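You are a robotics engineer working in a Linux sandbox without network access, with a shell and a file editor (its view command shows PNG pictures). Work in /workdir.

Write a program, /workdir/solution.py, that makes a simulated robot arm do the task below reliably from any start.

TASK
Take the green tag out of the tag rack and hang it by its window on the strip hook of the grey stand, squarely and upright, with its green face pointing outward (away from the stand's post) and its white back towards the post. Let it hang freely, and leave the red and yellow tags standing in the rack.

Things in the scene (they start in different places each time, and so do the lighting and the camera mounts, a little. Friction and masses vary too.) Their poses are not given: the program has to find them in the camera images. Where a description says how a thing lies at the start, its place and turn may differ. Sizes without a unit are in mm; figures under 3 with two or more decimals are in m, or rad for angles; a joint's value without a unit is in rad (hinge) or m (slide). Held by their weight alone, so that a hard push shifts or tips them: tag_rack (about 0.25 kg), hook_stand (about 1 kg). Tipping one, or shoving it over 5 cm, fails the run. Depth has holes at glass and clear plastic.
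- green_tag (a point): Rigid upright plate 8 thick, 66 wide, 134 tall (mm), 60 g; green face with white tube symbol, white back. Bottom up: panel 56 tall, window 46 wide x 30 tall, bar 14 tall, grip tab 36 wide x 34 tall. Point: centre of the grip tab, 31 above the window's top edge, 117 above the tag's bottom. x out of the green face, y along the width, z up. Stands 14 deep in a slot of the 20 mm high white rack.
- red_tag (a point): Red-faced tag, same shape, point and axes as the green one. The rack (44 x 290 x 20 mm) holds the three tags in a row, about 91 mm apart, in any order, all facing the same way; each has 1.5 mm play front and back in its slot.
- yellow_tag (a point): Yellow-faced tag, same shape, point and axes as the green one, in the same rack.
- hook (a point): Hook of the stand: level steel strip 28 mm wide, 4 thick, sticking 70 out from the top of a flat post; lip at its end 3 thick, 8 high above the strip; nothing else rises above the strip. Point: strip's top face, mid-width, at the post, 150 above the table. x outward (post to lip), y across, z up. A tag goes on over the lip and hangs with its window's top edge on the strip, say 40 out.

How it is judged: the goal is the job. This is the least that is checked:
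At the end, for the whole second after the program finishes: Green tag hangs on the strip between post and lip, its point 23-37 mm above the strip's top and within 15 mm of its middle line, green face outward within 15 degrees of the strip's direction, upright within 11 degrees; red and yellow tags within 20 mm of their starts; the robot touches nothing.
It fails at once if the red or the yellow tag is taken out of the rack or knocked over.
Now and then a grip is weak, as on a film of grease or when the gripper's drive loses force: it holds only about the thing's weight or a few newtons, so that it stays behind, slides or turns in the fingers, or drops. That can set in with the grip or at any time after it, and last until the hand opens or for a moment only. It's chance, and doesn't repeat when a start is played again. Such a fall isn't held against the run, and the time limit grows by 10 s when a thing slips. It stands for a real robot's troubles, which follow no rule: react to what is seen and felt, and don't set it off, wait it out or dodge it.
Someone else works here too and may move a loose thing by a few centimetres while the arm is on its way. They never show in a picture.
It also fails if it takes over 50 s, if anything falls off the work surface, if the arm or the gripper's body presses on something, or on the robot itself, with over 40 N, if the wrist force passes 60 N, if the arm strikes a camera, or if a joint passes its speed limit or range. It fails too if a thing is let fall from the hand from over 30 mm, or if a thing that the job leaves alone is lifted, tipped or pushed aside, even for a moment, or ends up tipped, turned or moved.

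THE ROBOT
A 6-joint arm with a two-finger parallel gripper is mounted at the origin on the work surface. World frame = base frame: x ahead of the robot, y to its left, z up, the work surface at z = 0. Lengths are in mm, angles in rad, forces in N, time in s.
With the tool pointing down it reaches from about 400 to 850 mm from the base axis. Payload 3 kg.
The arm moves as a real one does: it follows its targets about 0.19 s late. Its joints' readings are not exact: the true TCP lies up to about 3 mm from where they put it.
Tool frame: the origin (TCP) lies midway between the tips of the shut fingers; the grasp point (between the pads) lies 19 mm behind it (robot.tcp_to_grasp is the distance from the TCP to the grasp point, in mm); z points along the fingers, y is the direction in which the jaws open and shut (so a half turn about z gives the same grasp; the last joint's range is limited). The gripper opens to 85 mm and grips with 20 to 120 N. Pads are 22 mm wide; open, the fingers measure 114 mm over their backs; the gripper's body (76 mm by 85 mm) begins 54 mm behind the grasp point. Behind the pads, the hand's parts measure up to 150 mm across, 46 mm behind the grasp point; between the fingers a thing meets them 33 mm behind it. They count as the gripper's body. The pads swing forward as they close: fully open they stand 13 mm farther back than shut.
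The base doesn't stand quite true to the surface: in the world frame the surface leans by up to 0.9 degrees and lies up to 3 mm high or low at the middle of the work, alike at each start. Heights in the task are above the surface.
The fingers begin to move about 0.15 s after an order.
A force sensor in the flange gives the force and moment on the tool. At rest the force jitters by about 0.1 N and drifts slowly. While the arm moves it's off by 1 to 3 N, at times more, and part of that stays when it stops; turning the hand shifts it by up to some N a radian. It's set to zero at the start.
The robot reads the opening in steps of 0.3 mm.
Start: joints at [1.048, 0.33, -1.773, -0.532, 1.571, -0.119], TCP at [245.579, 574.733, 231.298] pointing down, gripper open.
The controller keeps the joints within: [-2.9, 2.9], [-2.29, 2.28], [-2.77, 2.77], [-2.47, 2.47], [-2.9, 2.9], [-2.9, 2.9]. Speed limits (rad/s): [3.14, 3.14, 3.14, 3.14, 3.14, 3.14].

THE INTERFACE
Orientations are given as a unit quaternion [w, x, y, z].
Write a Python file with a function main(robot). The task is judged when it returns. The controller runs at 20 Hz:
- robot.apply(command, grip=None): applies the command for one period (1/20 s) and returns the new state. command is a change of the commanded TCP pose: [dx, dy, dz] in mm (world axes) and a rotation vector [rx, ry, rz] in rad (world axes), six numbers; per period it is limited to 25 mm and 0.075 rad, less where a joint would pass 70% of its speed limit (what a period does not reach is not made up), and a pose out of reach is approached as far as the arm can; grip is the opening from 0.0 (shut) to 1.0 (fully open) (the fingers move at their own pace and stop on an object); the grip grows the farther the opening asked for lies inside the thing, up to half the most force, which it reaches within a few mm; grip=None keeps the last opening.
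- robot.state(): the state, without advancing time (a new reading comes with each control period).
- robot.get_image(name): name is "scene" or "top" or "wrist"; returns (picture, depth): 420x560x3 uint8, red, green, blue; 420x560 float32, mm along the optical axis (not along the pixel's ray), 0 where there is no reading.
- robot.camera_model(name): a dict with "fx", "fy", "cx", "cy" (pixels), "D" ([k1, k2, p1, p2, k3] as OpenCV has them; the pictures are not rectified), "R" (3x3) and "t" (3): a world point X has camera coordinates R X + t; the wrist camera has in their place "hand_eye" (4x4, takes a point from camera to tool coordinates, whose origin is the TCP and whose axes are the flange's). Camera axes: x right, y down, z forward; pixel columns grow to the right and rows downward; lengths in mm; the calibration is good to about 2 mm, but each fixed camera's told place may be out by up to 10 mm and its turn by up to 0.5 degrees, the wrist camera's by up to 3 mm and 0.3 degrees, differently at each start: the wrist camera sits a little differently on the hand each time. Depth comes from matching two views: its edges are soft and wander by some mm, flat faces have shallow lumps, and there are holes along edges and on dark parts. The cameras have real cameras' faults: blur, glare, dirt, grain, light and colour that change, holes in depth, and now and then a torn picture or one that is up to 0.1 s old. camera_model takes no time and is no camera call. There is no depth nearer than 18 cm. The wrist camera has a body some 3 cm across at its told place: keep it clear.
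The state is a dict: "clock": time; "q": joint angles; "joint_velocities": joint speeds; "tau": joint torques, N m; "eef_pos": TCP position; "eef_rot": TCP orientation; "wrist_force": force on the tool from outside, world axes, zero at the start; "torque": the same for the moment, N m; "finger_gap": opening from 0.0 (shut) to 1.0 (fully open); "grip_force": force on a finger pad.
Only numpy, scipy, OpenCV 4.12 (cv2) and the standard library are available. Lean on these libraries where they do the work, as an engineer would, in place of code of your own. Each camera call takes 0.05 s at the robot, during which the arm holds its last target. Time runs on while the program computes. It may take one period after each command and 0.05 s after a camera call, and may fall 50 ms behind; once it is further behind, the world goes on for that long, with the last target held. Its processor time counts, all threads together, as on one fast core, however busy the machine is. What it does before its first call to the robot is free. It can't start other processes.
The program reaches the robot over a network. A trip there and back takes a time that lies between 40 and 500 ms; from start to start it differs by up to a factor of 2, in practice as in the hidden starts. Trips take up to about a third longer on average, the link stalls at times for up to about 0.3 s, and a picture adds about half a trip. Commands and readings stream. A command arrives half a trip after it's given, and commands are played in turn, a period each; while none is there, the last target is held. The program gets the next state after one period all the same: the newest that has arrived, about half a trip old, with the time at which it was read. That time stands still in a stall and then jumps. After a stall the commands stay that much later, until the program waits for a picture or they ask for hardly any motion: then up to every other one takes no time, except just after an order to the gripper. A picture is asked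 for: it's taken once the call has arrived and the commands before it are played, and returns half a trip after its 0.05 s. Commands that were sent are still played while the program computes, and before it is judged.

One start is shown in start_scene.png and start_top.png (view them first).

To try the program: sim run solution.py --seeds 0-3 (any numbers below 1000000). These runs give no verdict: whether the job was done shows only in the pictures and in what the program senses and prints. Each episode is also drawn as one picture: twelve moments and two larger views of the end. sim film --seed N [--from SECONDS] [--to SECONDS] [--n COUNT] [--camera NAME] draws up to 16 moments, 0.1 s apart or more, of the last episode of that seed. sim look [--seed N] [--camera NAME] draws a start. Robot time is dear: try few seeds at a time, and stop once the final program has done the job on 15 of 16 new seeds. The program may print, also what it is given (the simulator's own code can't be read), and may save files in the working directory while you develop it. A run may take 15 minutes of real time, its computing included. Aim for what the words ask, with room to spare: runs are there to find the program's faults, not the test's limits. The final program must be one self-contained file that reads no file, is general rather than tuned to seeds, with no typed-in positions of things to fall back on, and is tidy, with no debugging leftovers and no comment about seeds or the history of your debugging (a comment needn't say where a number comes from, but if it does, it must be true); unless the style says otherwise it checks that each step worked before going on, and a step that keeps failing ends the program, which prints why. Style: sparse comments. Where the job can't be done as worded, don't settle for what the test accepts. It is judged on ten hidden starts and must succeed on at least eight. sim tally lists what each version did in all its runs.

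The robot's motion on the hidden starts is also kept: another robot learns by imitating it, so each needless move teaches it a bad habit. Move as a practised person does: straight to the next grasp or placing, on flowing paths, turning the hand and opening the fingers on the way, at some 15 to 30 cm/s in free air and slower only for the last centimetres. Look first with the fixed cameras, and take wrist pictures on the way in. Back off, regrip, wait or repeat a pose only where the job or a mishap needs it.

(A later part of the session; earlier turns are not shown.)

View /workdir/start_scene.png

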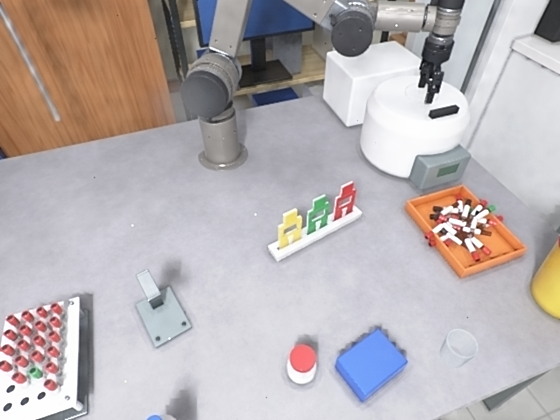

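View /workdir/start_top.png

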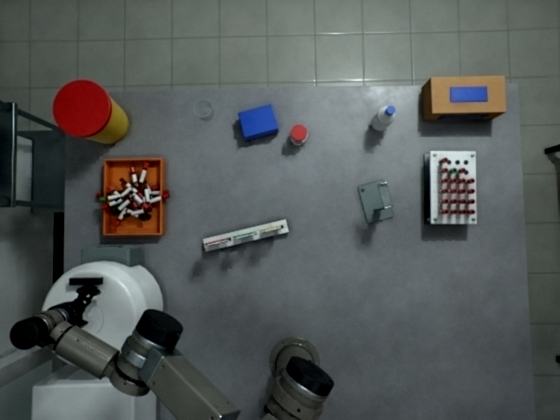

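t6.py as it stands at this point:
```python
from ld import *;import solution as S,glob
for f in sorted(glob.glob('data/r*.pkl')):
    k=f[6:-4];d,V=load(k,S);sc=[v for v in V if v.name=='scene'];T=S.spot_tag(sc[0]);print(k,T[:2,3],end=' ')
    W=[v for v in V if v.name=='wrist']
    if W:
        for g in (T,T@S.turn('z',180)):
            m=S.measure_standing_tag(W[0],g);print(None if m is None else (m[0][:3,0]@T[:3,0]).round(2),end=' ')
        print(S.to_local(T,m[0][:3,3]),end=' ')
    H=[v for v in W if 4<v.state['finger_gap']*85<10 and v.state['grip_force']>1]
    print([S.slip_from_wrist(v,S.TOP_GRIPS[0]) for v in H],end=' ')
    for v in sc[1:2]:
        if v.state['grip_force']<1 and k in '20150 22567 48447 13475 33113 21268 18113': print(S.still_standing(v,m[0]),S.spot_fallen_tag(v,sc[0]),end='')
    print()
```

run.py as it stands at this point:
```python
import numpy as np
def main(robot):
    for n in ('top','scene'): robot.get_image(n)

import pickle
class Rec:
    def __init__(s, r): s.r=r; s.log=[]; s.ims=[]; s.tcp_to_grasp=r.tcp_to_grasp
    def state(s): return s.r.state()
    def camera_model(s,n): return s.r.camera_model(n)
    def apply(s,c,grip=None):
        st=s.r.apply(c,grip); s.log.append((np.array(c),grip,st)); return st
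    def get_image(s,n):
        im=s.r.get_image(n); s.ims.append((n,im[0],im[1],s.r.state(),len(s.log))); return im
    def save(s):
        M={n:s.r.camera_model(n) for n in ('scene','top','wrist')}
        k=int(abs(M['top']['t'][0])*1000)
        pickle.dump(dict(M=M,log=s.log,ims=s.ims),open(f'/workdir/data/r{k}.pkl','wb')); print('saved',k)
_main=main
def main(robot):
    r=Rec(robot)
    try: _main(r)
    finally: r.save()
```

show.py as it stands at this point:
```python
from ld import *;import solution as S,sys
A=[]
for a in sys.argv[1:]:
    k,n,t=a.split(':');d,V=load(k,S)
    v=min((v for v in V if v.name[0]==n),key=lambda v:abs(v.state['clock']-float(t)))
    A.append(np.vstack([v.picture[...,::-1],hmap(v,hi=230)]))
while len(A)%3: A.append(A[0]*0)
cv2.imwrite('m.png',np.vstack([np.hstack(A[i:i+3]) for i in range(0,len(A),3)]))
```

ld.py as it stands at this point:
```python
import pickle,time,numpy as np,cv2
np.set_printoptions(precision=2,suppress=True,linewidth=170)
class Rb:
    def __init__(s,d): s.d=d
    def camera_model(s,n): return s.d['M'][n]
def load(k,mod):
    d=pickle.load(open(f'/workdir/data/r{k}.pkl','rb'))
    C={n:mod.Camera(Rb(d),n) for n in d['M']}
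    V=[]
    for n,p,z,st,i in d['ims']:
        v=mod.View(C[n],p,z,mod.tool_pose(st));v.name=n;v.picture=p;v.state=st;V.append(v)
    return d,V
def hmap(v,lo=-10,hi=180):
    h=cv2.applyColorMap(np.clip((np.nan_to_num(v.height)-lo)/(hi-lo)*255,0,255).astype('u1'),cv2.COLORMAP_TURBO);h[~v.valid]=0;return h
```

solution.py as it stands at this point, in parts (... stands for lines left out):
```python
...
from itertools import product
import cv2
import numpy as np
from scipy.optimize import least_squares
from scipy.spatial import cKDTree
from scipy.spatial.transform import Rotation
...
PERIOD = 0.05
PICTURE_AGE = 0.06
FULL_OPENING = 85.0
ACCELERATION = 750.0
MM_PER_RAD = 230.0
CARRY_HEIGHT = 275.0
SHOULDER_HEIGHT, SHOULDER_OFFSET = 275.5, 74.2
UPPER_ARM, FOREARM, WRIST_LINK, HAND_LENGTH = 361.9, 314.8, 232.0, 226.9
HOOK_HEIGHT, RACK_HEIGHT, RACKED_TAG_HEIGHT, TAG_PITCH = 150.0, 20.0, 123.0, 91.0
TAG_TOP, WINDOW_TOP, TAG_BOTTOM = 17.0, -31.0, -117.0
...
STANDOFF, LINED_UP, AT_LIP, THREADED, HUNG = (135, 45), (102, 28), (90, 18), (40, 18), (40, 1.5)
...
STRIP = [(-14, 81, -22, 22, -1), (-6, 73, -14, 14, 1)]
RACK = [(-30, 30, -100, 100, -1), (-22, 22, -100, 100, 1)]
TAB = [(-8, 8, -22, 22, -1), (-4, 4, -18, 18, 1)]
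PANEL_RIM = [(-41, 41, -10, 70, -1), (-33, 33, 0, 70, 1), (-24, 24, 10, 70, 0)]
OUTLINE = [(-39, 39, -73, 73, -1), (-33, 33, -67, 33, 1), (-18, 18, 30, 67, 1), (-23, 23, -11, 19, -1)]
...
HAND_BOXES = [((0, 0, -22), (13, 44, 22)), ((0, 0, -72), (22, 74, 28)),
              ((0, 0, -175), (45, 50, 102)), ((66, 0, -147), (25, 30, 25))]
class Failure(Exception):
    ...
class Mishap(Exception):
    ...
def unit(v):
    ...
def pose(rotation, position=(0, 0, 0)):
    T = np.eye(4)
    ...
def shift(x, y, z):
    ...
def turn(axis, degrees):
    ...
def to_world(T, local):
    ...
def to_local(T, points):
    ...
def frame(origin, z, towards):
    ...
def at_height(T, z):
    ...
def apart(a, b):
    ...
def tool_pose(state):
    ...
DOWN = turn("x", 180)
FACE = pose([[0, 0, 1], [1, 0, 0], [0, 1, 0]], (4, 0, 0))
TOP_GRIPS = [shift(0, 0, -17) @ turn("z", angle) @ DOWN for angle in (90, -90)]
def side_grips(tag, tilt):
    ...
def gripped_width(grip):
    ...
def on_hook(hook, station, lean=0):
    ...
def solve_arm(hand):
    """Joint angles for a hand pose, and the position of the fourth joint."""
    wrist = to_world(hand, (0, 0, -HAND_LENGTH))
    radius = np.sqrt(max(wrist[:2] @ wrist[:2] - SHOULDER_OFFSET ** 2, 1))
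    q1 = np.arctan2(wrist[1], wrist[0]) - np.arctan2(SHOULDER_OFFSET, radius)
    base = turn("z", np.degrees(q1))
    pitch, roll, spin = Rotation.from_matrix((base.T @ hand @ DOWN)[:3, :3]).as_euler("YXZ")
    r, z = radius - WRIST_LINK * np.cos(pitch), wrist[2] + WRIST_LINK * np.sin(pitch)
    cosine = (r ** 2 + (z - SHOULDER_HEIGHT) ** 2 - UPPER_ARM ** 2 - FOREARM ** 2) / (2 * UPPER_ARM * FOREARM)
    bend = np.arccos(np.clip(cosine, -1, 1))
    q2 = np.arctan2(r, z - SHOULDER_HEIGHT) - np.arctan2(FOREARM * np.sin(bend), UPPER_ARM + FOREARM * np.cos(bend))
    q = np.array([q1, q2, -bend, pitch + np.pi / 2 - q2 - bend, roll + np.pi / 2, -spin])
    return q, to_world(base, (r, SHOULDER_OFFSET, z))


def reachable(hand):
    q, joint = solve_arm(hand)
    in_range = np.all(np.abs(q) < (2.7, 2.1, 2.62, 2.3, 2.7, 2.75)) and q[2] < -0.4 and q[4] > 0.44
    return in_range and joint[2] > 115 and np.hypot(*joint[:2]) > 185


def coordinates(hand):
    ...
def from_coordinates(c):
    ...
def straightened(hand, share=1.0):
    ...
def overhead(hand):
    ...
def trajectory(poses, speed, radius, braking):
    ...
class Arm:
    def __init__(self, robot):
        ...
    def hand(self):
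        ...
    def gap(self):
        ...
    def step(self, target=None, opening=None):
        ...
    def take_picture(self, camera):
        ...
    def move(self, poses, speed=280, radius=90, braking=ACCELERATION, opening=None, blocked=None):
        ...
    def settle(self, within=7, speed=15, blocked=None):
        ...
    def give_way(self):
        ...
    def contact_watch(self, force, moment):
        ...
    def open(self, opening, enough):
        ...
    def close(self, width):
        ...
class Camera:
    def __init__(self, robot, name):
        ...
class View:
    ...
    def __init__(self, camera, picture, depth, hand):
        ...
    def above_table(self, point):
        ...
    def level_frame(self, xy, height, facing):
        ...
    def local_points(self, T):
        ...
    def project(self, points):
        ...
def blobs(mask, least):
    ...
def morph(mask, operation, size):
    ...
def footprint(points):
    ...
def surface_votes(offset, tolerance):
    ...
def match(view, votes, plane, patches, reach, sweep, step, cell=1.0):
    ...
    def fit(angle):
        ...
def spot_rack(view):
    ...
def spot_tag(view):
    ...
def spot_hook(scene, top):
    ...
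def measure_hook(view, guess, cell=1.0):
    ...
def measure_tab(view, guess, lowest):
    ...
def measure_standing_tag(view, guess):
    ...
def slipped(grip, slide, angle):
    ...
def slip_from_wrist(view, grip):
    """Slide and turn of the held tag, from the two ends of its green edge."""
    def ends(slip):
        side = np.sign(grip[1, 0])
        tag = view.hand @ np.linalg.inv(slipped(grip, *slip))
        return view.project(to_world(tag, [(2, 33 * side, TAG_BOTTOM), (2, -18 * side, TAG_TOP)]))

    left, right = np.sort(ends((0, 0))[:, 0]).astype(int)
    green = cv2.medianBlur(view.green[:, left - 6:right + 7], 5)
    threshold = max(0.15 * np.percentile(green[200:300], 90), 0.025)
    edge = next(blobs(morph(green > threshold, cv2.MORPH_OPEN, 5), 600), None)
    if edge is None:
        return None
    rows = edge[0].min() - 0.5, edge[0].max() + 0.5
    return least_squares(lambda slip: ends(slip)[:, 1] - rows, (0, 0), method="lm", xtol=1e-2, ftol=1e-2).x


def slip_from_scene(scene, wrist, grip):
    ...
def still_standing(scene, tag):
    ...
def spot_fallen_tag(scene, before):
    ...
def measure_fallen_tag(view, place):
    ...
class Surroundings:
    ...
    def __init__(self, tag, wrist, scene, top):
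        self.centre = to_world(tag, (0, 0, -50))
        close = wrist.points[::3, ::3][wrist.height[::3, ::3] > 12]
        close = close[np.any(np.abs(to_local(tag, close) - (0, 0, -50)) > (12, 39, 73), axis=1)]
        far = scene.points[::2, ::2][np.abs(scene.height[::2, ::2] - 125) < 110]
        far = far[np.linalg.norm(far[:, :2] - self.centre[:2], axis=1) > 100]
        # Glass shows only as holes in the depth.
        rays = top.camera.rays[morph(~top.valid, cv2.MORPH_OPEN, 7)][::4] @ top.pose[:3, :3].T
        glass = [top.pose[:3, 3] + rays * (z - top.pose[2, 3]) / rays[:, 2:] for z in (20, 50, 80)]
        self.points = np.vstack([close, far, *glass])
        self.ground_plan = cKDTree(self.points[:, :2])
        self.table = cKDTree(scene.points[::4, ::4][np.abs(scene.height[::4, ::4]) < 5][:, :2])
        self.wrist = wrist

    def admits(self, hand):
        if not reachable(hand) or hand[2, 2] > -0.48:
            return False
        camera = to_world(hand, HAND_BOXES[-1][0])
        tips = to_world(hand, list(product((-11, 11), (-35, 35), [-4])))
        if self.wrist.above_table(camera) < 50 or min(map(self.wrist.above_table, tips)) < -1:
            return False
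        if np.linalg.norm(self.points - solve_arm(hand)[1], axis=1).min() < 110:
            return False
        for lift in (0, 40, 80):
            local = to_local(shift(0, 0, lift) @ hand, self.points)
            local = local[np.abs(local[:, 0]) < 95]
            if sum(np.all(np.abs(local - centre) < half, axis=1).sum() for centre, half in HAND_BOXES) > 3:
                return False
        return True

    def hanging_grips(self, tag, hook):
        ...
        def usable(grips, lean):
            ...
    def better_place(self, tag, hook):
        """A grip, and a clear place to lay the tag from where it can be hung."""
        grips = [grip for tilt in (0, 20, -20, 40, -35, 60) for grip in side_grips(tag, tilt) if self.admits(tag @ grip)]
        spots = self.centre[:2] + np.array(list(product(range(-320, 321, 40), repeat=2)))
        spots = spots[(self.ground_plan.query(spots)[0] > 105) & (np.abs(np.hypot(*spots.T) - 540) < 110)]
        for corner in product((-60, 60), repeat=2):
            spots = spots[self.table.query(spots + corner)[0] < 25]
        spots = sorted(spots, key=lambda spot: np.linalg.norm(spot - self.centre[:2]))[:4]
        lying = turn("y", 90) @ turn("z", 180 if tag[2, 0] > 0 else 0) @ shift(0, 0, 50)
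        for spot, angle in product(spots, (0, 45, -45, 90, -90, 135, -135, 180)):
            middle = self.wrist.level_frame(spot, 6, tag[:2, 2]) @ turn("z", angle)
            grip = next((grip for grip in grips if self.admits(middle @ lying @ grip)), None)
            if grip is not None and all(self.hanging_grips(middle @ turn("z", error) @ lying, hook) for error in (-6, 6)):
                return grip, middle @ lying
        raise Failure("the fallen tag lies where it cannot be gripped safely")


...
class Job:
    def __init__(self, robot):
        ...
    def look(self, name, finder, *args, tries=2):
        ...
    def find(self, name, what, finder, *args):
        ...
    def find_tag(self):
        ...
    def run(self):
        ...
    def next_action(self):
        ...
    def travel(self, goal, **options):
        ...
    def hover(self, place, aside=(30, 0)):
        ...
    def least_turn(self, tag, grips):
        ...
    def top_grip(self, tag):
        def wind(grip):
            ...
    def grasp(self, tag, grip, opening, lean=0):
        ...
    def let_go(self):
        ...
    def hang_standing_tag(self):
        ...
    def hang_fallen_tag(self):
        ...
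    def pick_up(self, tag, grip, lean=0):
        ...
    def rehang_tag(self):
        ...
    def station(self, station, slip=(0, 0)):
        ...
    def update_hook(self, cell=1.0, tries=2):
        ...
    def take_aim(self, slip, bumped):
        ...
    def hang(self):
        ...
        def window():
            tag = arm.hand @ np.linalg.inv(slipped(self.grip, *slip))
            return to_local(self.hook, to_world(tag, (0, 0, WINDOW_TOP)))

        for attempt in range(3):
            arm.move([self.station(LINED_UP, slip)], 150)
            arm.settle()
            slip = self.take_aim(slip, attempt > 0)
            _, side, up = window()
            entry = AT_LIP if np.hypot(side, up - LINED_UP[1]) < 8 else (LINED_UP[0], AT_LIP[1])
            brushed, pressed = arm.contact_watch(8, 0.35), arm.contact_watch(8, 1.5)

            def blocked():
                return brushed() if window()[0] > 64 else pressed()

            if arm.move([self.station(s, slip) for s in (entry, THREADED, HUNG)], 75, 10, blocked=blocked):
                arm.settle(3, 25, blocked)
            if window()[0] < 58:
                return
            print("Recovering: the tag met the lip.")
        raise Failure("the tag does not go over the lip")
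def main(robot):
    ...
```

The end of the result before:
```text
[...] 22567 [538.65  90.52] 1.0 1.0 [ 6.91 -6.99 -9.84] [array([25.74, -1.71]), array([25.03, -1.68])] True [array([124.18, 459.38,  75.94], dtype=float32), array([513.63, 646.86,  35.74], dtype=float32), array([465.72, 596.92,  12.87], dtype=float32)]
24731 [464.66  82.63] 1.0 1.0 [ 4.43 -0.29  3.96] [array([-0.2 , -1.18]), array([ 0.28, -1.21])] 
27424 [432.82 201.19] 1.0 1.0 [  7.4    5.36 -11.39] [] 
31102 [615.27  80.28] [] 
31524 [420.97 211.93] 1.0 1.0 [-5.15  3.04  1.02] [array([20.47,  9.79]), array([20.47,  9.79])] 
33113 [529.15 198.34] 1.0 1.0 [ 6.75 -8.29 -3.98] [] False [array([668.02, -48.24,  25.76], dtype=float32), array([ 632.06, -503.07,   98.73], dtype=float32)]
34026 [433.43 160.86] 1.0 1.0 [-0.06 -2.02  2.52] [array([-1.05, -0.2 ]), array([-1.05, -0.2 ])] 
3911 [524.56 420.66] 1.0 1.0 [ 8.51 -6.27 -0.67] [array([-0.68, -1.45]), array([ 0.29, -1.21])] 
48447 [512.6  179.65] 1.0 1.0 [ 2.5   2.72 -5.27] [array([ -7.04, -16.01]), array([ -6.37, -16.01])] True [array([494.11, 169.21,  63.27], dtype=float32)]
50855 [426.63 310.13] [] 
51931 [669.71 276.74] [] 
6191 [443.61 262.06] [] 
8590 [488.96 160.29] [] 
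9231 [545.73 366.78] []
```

```bash
cd /workdir; python3 - <<'E'
s=open('solution.py').read()
a='''    threshold = max(0.15 * np.percentile(green[200:300], 90), 0.025)
'''
assert a in s
s=s.replace(a,'''    green -= np.percentile(green, 15, axis=1, keepdims=True).clip(-0.03, 0.03)
'''+a)
open('solution.py','w').write(s)
E
python3 t6.py | grep -E "\[array" | cut -c1-140
cat > bump.py <<'E'

_ta=Job.take_aim
def _tt(s,slip,b):
    r=_ta(s,slip,b)
    return r if b else (r[0]+20,r[1])
Job.take_aim=_tt
_lg=Job.let_go
def _l(s):
    if not hasattr(s,'once'):
        s.once=1;s.arm.move([shift(0,0,2)@s.arm.target@turn('z',20)]);s.arm.settle()
        for _ in range(8): s.arm.step()
    _lg(s)
Job.let_go=_l
E
cat solution.py trace.py bump.py rec.py > run.py; sim run run.py --seeds 135
(cat solution.py trace.py rec.py drop.py; echo DROP=8) > run.py; sim run run.py --seeds 46
(cat solution.py trace.py rec.py drop.py; echo DROP=14) > run.py; sim run run.py --seeds 49-50
```

```text
11372 [513.77  96.  ] 1.0 1.0 [ -0.66  -3.94 -10.85] [array([13.13, -8.89]), array([13.13, -8.89])] 
13475 [583.65 244.75] 1.0 1.0 [-0.51 10.61 -2.01] [array([-0.65, -0.84]), array([-0.65, -0.84])] True [array([574.93, 219.93,  51.5 ], dtype
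18113 [470.12 177.86] 1.0 1.0 [-5.15  4.93 -4.12] [] False [array([574.86,  37.12,  10.07], dtype=float32)]
19824 [484.92 368.65] 1.0 1.0 [ -0.81 -14.13   4.99] [array([-0.66, -1.14]), array([-0.63, -0.84])] 
20150 [460.8  -26.92] 1.0 1.0 [ 3.43 -1.    0.76] [] False [array([ 460.22, -122.52,   30.12], dtype=float32)]
21268 [621.95 207.1 ] 1.0 1.0 [ 2.48 -3.44 -4.59] [] False [array([713.22,   7.15,  13.03], dtype=float32), array([602.32,  43.2 ,  75.15], 
22567 [538.65  90.52] 1.0 1.0 [ 6.91 -6.99 -9.84] [array([22.27, -1.55]), array([22.95, -1.58])] True [array([124.18, 459.38,  75.94], dtype
24731 [464.66  82.63] 1.0 1.0 [ 4.43 -0.29  3.96] [array([-0.2 , -1.18]), array([ 0.3 , -0.91])] 
31524 [420.97 211.93] 1.0 1.0 [-5.15  3.04  1.02] [array([20.47,  9.79]), array([20.47,  9.79])] 
33113 [529.15 198.34] 1.0 1.0 [ 6.75 -8.29 -3.98] [] False [array([668.02, -48.24,  25.76], dtype=float32), array([ 632.06, -503.07,   98.73
34026 [433.43 160.86] 1.0 1.0 [-0.06 -2.02  2.52] [array([-1.05, -0.2 ]), array([-1.05, -0.2 ])] 
3911 [524.56 420.66] 1.0 1.0 [ 8.51 -6.27 -0.67] [array([-0.66, -1.14]), array([ 0.29, -1.21])] 
48447 [512.6  179.65] 1.0 1.0 [ 2.5   2.72 -5.27] [array([ -7.04, -16.01]), array([ -6.37, -16.01])] True [array([494.11, 169.21,  63.27], d
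seed 135: ran (24.11 s, 0.3 s of it while the program computed)
  peaks (forces smoothed over 0.04 s; joint_speed as a share of its limit): {'wrist_N': 3.11, 'joint_speed': 0.34}
  printed:
    0.0 spot_tag <[539.9 367.9 126.5] yaw 42.6 x -0.01> ()
    0.0 spot_hook <[ 423.  -152.7  156.1] yaw -1.3 x -0.01> ()
    3.4 measure_standing_tag (<[540.7 362.2 118.9] yaw 41.1 x -0.01>, 0) (0.61, 0.29)
    8.5 measure_hook <[ 421.9 -157.7  152.1] yaw -1.3 x -0.01> (0.77, 0.79)
    9.6 measure_hook <[ 420.9 -158.7  151.9] yaw -0.3 x -0.01> (0.70, 0.69)
    9.6 slip_from_wrist [ 0.8 -0.9] ()
    Recovering: the tag met the lip.
    11.6 measure_hook <[ 402.9 -157.6  152.1] yaw -0.3 x -0.01> (0.76, 0.74)
    11.6 slip_from_wrist [ 0.8 -0.6] ()
    11.8 slip_from_scene [-0.  0.] (0.71)
    Recovering: the tag hangs askew.
    FINAL <[39.3  1.1 29.8] yaw -0.0 x -0.00>
    The green tag hangs on the hook.
    saved 9231
seed 135 drawn, picture: /workdir/pics/film_37_135.png
1 run
seed 46: ran (19.32 s, 0.21 s of it while the program computed)
  peaks (forces smoothed over 0.04 s; joint_speed as a share of its limit): {'wrist_N': 3.69, 'joint_speed': 0.36}
  printed:
    0.0 spot_tag <[465.3 -30.2 124.4] yaw -4.8 x -0.02> ()
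    0.0 spot_hook <[ 427.6 -278.8  153.4] yaw -17.0 x -0.02> ()
    4.1 measure_standing_tag (<[464.3 -28.7 125.4] yaw -3.3 x -0.01>, 0) (0.62, 0.39)
    Recovering: the tag slipped out of the fingers.
    9.3 measure_standing_tag (<[461.2 -26.1 122.7] yaw -4.3 x -0.01>, 27.22) (0.59, 0.38)
    13.7 measure_hook <[ 424.7 -278.   155.1] yaw -15.5 x -0.01> (0.78, 0.80)
    14.8 measure_hook <[ 424.7 -278.   155.8] yaw -14.0 x -0.01> (0.69, 0.69)
    14.8 slip_from_wrist [-2.1 -1.1] ()
    FINAL <[39.6  2.2 30. ] yaw -0.0 x 0.00>
    The green tag hangs on the hook.
    saved 20150
seed 46 drawn, picture: /workdir/pics/film_38_46.png
1 run
seed 49: ran (14.82 s, 0.42 s of it while the program computed)
  peaks (forces smoothed over 0.04 s; joint_speed as a share of its limit): {'wrist_N': 2.37, 'joint_speed': 0.25}
  printed:
    0.0 spot_tag <[546.2 274.9 125.7] yaw -6.3 x -0.01> ()
    0.0 spot_hook <[ 602.1 -352.1  155.4] yaw -5.7 x -0.01> ()
    3.4 measure_standing_tag (<[550.1 267.6 121.1] yaw -8.3 x -0.01>, 0) (0.60, 0.39)
    Recovering: the tag slipped out of the fingers.
    7.3 spot_fallen_tag ([645.7 228.9   7.9], [535.8 190.6  98.2]) ()
    10.3 measure_hook <[ 603.8 -355.2  152.3] yaw -6.7 x -0.01> (0.90, 0.87)
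    13.5 measure_fallen_tag <[708.4 223.5  -0.1] yaw -159.7 x -1.00> (0.94, 0.94, 0.92, 0.92, 0.88, 0.87)
    Stopped: the fallen tag lies where it cannot be gripped safely.
    saved 42876
seed 50: ran (14.98 s, 0.38 s of it while the program computed)
  peaks (forces smoothed over 0.04 s; joint_speed as a share of its limit): {'wrist_N': 5.25, 'joint_speed': 0.32}
  printed:
    0.0 spot_tag <[477.9 293.2 124.9] yaw 27.3 x -0.02> ()
    0.0 spot_hook <[ 423.6 -234.5  158.8] yaw -6.5 x -0.01> ()
    3.4 measure_standing_tag (<[480.6 287.3 122.6] yaw 26.3 x -0.02>, 0) (0.63, 0.29)
    Recovering: the tag slipped out of the fingers.
    7.6 spot_fallen_tag ([395.4 425.7   5.6], [201.1 443.3  97. ]) ()
    10.0 measure_hook <[ 425.9 -240.8  154.6] yaw -6.5 x -0.01> (0.82, 0.77)
    13.6 measure_fallen_tag <[398.  453.    3.8] yaw 2.6 x 1.00> (0.98, 0.96, 0.95, 0.94)
    Stopped: the fallen tag lies where it cannot be gripped safely.
    saved 1038
seed 49 drawn, picture: /workdir/pics/film_40_49.png
seed 50 drawn, picture: /workdir/pics/film_40_50.png
2 run
```

```bash
cd /workdir; python3 show.py 42876:s:7.3 42876:w:13.5 42876:t:0 1038:s:7.6 1038:w:13.6 1038:t:0
cat > t7.py <<'E'
from ld import *;import solution as S
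for k in (42876,1038):
    d,V=load(k,S);sc=[v for v in V if v.name=='scene'];w=V[-1]
    tag=S.measure_fallen_tag(w,S.spot_fallen_tag(sc[-1],sc[0])[0]);A=S.Surroundings(tag,w,sc[-1],V[0]);H=S.spot_hook(sc[0],V[0])
    print(k,tag[:3,2],w.above_table(tag[:3,3]))
    for tilt in (0,20,-20,40,-35,60):
        for g in S.side_grips(tag,tilt):
            h=tag@g;L=S.to_local(h,A.points);q,j=S.solve_arm(h)
            tips=S.to_world(h,list(S.product((-11,11),(-35,35),[-4])))
            print(tilt,A.admits(h),S.reachable(h),q,j,np.linalg.norm(A.points-j,axis=1).min().round(),round(min(map(w.above_table,tips)),1),[int(np.all(np.abs(L-c)<b,axis=1).sum()) for c,b in S.HAND_BOXES])
    try: print('direct',A.hanging_grips(tag,H) is not None,A.better_place(tag,H)[1][:3,3])
    except S.Failure as e: print(e)
d=pickle.load(open('data/r9231.pkl','rb'))
for c,g,s in d['log']:
    if 9.9<s['clock']<11.1: print(s['clock'],c[:3],s['eef_pos'],s['wrist_force'],s['torque'])
E
python3 t7.py
```

View /workdir/m.png

```text
42876 [ 1.   -0.03 -0.02] 3.668603969540678
0 False False [ 0.21  1.01 -1.43 -0.85  1.57 -2.9 ] [483.3  177.93 227.93] 74.0 4.6 [0, 9, 0, 0]
0 False True [ 0.21  1.01 -1.43 -0.85  1.57  0.24] [483.3  177.93 227.93] 74.0 4.6 [0, 9, 0, 0]
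20 False False [ 0.19  1.09 -0.97 -0.13  1.64 -2.94] [574.14 183.23 294.16] 95.0 4.4 [23, 147, 0, 0]
20 False True [ 0.19  1.09 -0.97 -0.13  1.64  0.21] [574.14 183.23 294.16] 95.0 4.4 [23, 147, 0, 0]
-20 False False [ 0.24  1.12 -1.62 -1.49  1.48 -2.89] [418.43 176.86 142.22] 95.0 4.5 [0, 0, 0, 0]
-20 False True [ 0.24  1.12 -1.62 -1.49  1.48  0.25] [418.43 176.86 142.22] 95.0 4.5 [0, 0, 0, 0]
40 False False [ 0.17  1.5  -0.    0.78  1.7  -2.98] [681.08 191.21 325.9 ] 183.0 3.7 [37, 385, 220, 0]
40 False False [ 0.17  1.5  -0.    0.78  1.7   0.16] [681.08 191.21 325.9 ] 183.0 3.7 [37, 385, 220, 0]
-35 False False [ 0.26  1.3  -1.6  -1.9   1.4  -2.9 ] [391.23 180.08  65.39] 94.0 4.0 [0, 0, 1, 10]
-35 False False [ 0.26  1.3  -1.6  -1.9   1.4   0.24] [391.23 180.08  65.39] 94.0 4.0 [0, 0, 1, 0]
60 False False [ 0.16  1.52 -0.    1.11  1.73 -3.04] [792.11 200.94 318.75] 266.0 2.6 [26, 647, 349, 0]
60 False False [ 0.16  1.52 -0.    1.11  1.73  0.1 ] [792.11 200.94 318.75] 266.0 2.6 [26, 647, 349, 0]
the fallen tag lies where it cannot be gripped safely
1038 [ 0.09  1.   -0.  ] 3.4041769889344926
0 False True [ 0.72  0.8  -1.99 -1.21  1.58 -0.76] [226.42 297.98 230.48] 79.0 4.4 [0, 0, 0, 0]
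0 False True [ 0.72  0.8  -1.99 -1.21  1.58  2.38] [226.42 297.98 230.48] 79.0 4.4 [0, 0, 0, 0]
20 False True [ 0.8   0.77 -1.73 -0.64  1.36 -0.65] [252.96 368.5  283.2 ] 112.0 4.1 [0, 10, 210, 35]
20 False True [ 0.8   0.77 -1.73 -0.64  1.36  2.49] [252.96 368.5  283.2 ] 112.0 4.1 [0, 10, 210, 0]
-20 True True [ 0.62  0.97 -2.13 -1.75  1.84 -0.82] [209.54 241.85 167.07] 114.0 4.2 [0, 0, 0, 0]
-20 True True [ 0.62  0.97 -2.13 -1.75  1.84  2.32] [209.54 241.85 167.07] 114.0 4.2 [0, 0, 0, 0]
40 False True [ 0.86  0.89 -1.33 -0.04  1.2  -0.5 ] [289.52 451.87 313.79] 111.0 3.4 [0, 142, 377, 34]
40 False True [ 0.86  0.89 -1.33 -0.04  1.2   2.64] [289.52 451.87 313.79] 111.0 3.4 [0, 142, 377, 0]
-35 False False [ 0.54  1.17 -2.13 -2.11  2.05 -0.84] [203.96 210.06 107.09] 137.0 3.7 [0, 0, 0, 0]
-35 False False [ 0.54  1.17 -2.13 -2.11  2.05  2.31] [203.96 210.06 107.09] 137.0 3.7 [0, 0, 0, 0]
60 False True [ 0.9   1.19 -0.69  0.66  1.08 -0.32] [336.23 544.38 314.77] 92.0 2.4 [0, 233, 418, 37]
60 False False [ 0.9   1.19 -0.69  0.66  1.08  2.82] [336.23 544.38 314.77] 92.0 2.4 [0, 233, 418, 4]
the fallen tag lies where it cannot be gripped safely
9.9417 [-3.63  0.02  0.05] [ 523.45 -160.27  196.67] [-0.27 -1.16 -1.39] [ 0.01 -0.03 -0.01]
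9.9917 [-3.63  0.02  0.04] [ 521.58 -160.02  197.87] [-1.03 -0.75 -1.94] [ 0. -0. -0.]
10.025 [-3.63  0.02  0.04] [ 520.72 -159.74  199.34] [-0.71 -0.68 -1.48] [ 0.02 -0.   -0.01]
10.0917 [-3.63  0.02  0.04] [ 519.34 -160.02  203.4 ] [-0.06 -0.92 -0.26] [-0.01 -0.06  0.  ]
10.1333 [-3.63  0.02  0.04] [ 517.34 -160.    204.76] [ 0.48 -0.6  -0.97] [-0.02 -0.04 -0.01]
10.1583 [-3.63  0.02  0.04] [ 515.74 -159.87  205.06] [ 0.14 -0.43 -0.72] [-0.01 -0.02 -0.01]
10.2333 [-3.63  0.02  0.04] [ 510.36 -159.41  205.18] [ 0.12 -0.96  0.14] [-0.   -0.01 -0.  ]
10.2833 [-3.63  0.02  0.04] [ 506.64 -159.16  205.1 ] [-0.66 -0.97 -0.93] [-0.   -0.01 -0.  ]
10.3333 [-3.63  0.02  0.04] [ 502.81 -158.92  204.89] [-0.69 -1.03 -1.17] [-0.01 -0.01  0.  ]
10.3833 [-3.63  0.02  0.04] [ 498.93 -158.68  204.63] [ 0.61 -0.97 -1.58] [-0.07 -0.27 -0.03]
10.4333 [-3.63  0.02  0.04] [ 495.31 -158.21  204.55] [ 2.85 -0.5  -1.43] [ 0.07 -0.77 -0.02]
10.4833 [10.63  0.07  0.23] [ 491.33 -158.03  204.19] [ 3.26 -0.67 -0.53] [-0.11 -0.83  0.03]
10.5333 [10.63  0.07  0.23] [ 487.43 -157.87  203.94] [ 1.99  0.35 -0.45] [ 0.   -0.51 -0.01]
10.5833 [ 0.89 -0.01  0.28] [ 483.54 -157.72  203.7 ] [ 1.61 -0.75 -0.04] [-0.03 -0.51 -0.  ]
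10.6333 [ 2.65 -0.03  0.84] [ 480.68 -157.57  203.51] [-1.93 -0.38 -0.53] [-0.01  0.07  0.  ]
10.6833 [ 4.42 -0.06  1.4 ] [ 480.52 -157.56  203.53] [-0.59 -0.16 -1.22] [ 0.02 -0.01  0.  ]
10.7333 [ 6.19 -0.08  1.96] [ 482.21 -158.4   203.86] [-1.29 -0.11 -1.39] [0.02 0.05 0.  ]
10.775 [ 6.19 -0.08  1.96] [ 485.3  -159.81  204.85] [-1.24  0.27 -1.43] [-0.04  0.01 -0.  ]
10.825 [ 4.42 -0.06  1.4 ] [ 489.71 -160.83  206.27] [-1.21 -1.24 -1.18] [-0.03  0.01 -0.  ]
10.8833 [ 2.65 -0.03  0.84] [ 495.48 -161.37  208.12] [-1.58 -1.29 -0.29] [-0.03 -0.01 -0.01]
10.925 [ 0.89 -0.01  0.28] [ 499.46 -161.18  208.91] [-1.45 -0.47 -1.04] [-0.01 -0.   -0.  ]
10.975 [0. 0. 0.] [ 504.41 -160.91  209.92] [-0.45 -0.84 -1.76] [-0.   -0.01 -0.01]
11.0333 [0. 0. 0.] [ 510.19 -160.81  211.53] [-0.76 -0.27 -1.08] [-0.   -0.03  0.  ]
11.075 [0. 0. 0.] [ 513.8  -160.73  212.55] [-0.19 -0.99 -1.8 ] [-0.01 -0.04 -0.01]
```

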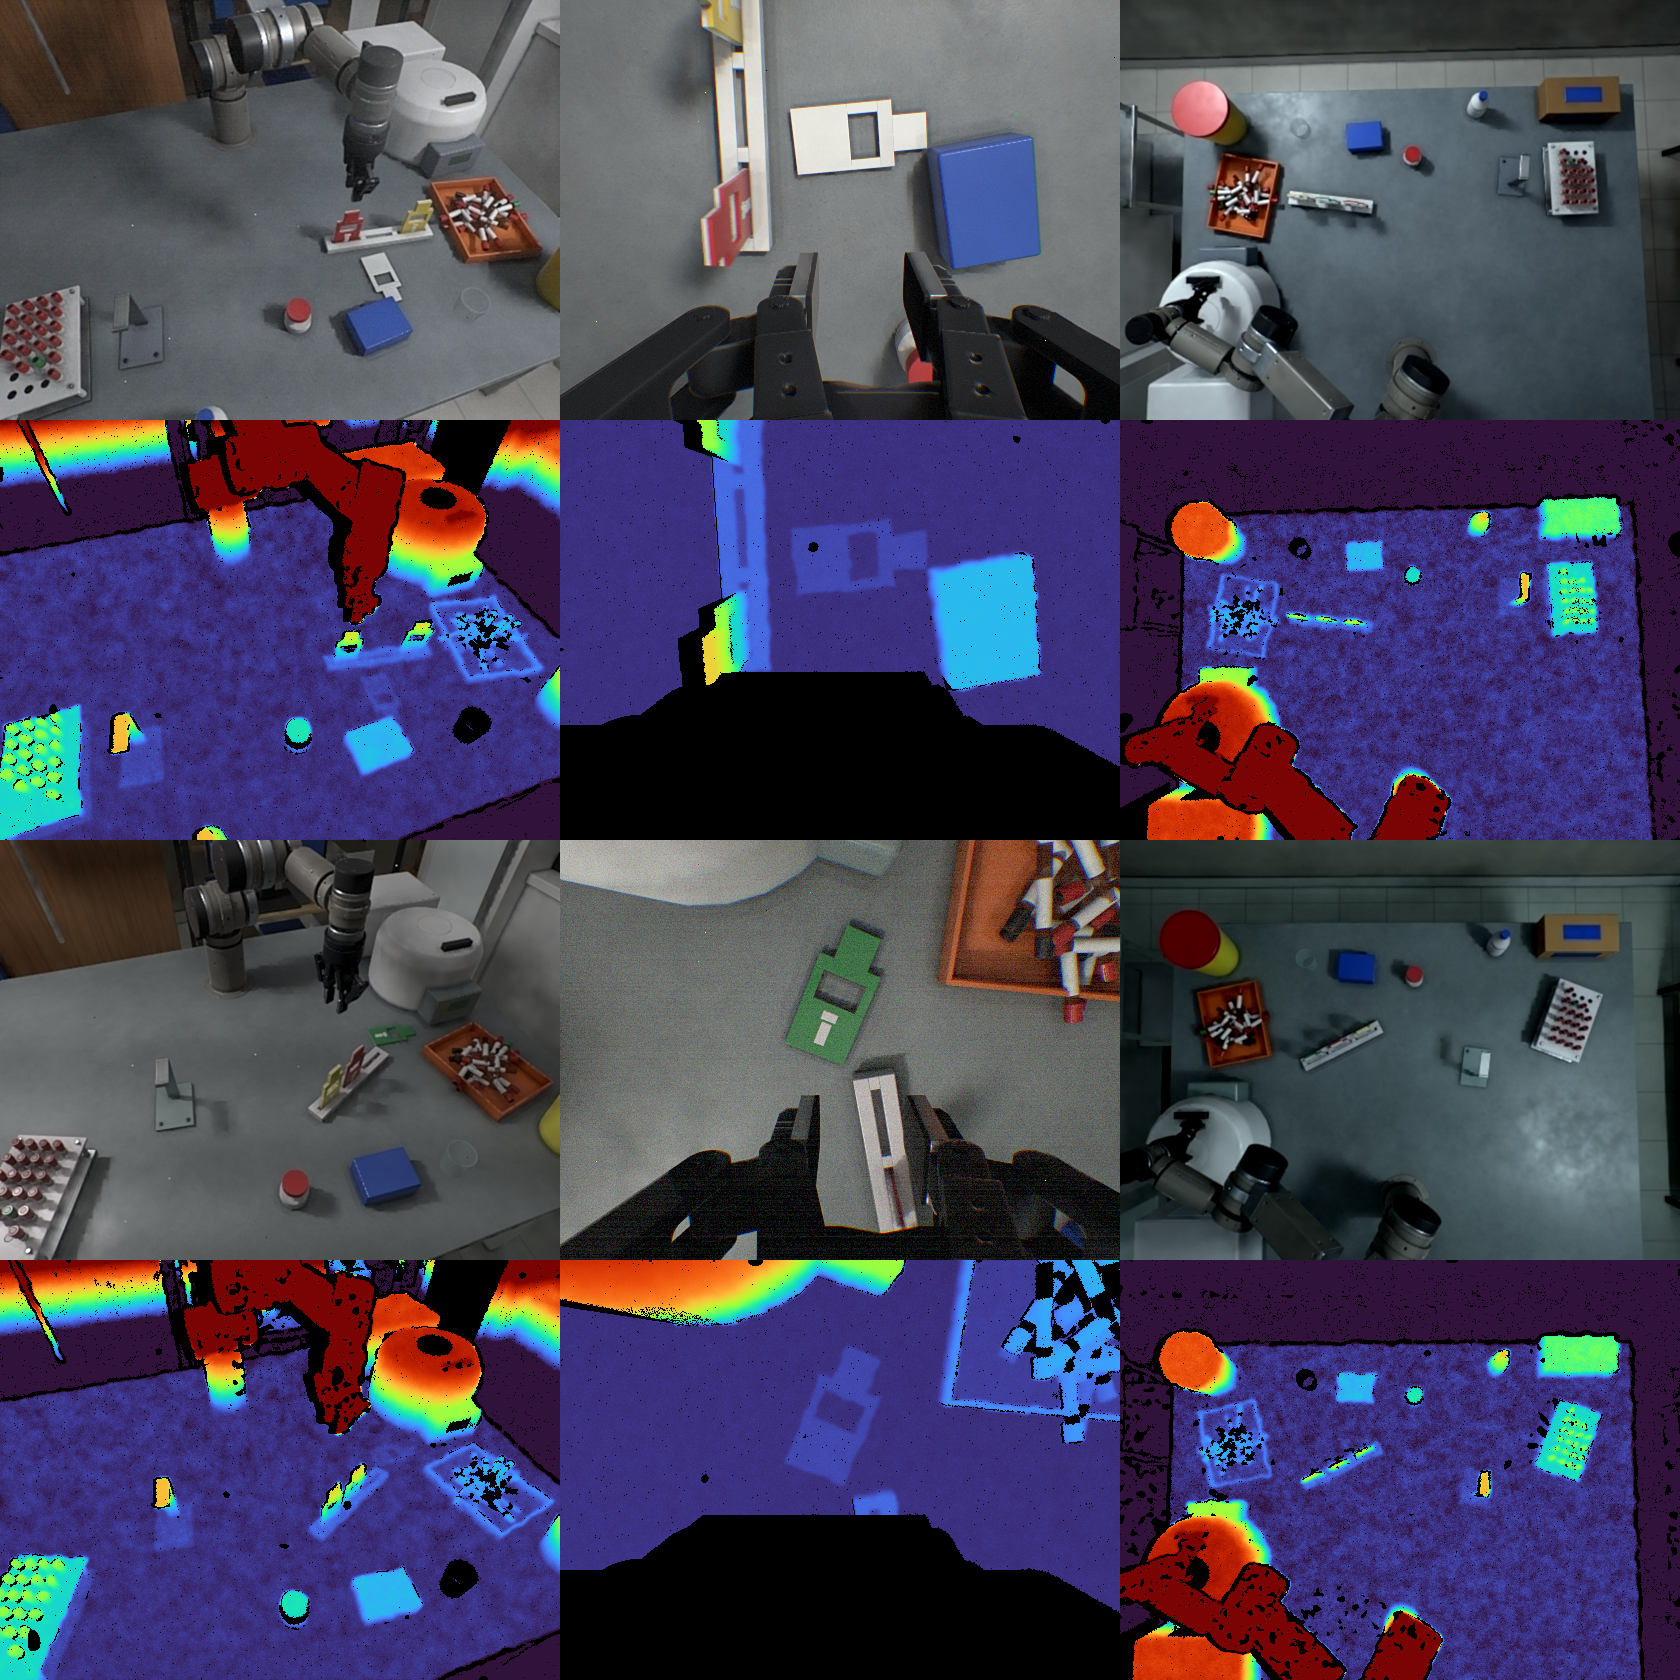

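```bash
cd /workdir; python3 - <<'E'
s=open('solution.py').read()
def R(a,b):
    global s
    assert s.count(a)==1,(s.count(a),a)
    s=s.replace(a,b)
R("    green -= np.percentile(green, 15, axis=1, keepdims=True).clip(-0.03, 0.03)\n","")
R("and the position of the fourth joint.","and points along the fourth joint's housing and the wrist link.")
R("    return q, to_world(base, (r, SHOULDER_OFFSET, z))\n",'''    housing = to_world(base, [(r, SHOULDER_OFFSET - aside, z) for aside in (0, 55, 110)])
    return q, np.vstack([housing, np.linspace(housing[0], wrist, 4)[1:]])
''')
R("    q, joint = solve_arm(hand)","    q, (joint, *_) = solve_arm(hand)")
R('''        self.points = np.vstack([close, far, *glass])
''','''        points = np.vstack([close, far, *glass])
        self.points = points[cKDTree(points).query(points, [8])[0][:, 0] < 14]
        self.tree = cKDTree(self.points)
''')
R("cv2.MORPH_OPEN, 7)][::4]","cv2.MORPH_OPEN, 9)][::2]")
R("if np.linalg.norm(self.points - solve_arm(hand)[1], axis=1).min() < 110:","if self.tree.query(solve_arm(hand)[1], [3])[0].min() < 72:")
R("        grips = [grip for tilt in (0, 20, -20, 40, -35, 60) for grip in side_grips(tag, tilt) if self.admits(tag @ grip)]",
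  "        tilts = 0, 10, -10, 20, -20, 40, -35, 60\n        grips = [grip for tilt in tilts for grip in side_grips(tag, tilt) if self.admits(tag @ grip)]")
R("range(-320, 321, 40)","range(-500, 501, 50)")
R("self.centre[:2]))[:4]","self.centre[:2]))[:16]")
R("HUNG)], 75, 10","HUNG)], 70, 10")
open('solution.py','w').write(s)
E
cat > t7.py <<'E'
from ld import *;import solution as S,collections
rng=np.random.default_rng(1)
def plan(tag,w,sc,top,H):
    t=time.process_time();A=S.Surroundings(tag,w,sc,top)
    try:
        r='direct' if A.hanging_grips(tag,H) else (A.better_place(tag,H) and 'relay')
    except S.Failure: r='none'
    return r,round(time.process_time()-t,2)
for k in (42876,1038,33113,21268,18113):
    d,V=load(k,S);sc=[v for v in V if v.name=='scene'];s1=[v for v in sc if v.state['clock']<10][-1]
    w=[v for v in V if v.name=='wrist' and v.state['clock']<14][-1]
    tag=S.measure_fallen_tag(w,S.spot_fallen_tag(s1,sc[0])[0]);H=S.spot_hook(sc[0],V[0]);A=S.Surroundings(tag,w,s1,V[0])
    R=[]
    while len(R)<20:
        T=w.level_frame(rng.uniform((340,-250),(720,350)),4,rng.normal(size=2))@S.turn('y',90)@S.turn('z',rng.choice([0,180]))@S.shift(0,0,50)
        if A.ground_plan.query(S.to_world(T,[(0,0,-90),(0,0,-50),(0,0,-10)])[:,:2])[0].min()>38: R.append(plan(T,w,s1,V[0],H))
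    print(k,plan(tag,w,s1,V[0],H),collections.Counter(r[0] for r in R),max(r[1] for r in R))
E
OPENBLAS_NUM_THREADS=1 python3 t7.py
```

```text
42876 ('none', 0.08) Counter({'relay': 12, 'direct': 8}) 0.22
1038 ('relay', 0.14) Counter({'relay': 14, 'direct': 6}) 0.16
33113 ('direct', 0.05) Counter({'relay': 12, 'direct': 6, 'none': 2}) 0.14
21268 ('relay', 0.11) Counter({'relay': 14, 'direct': 6}) 0.43
18113 ('direct', 0.05) Counter({'relay': 9, 'direct': 9, 'none': 2}) 0.12
```

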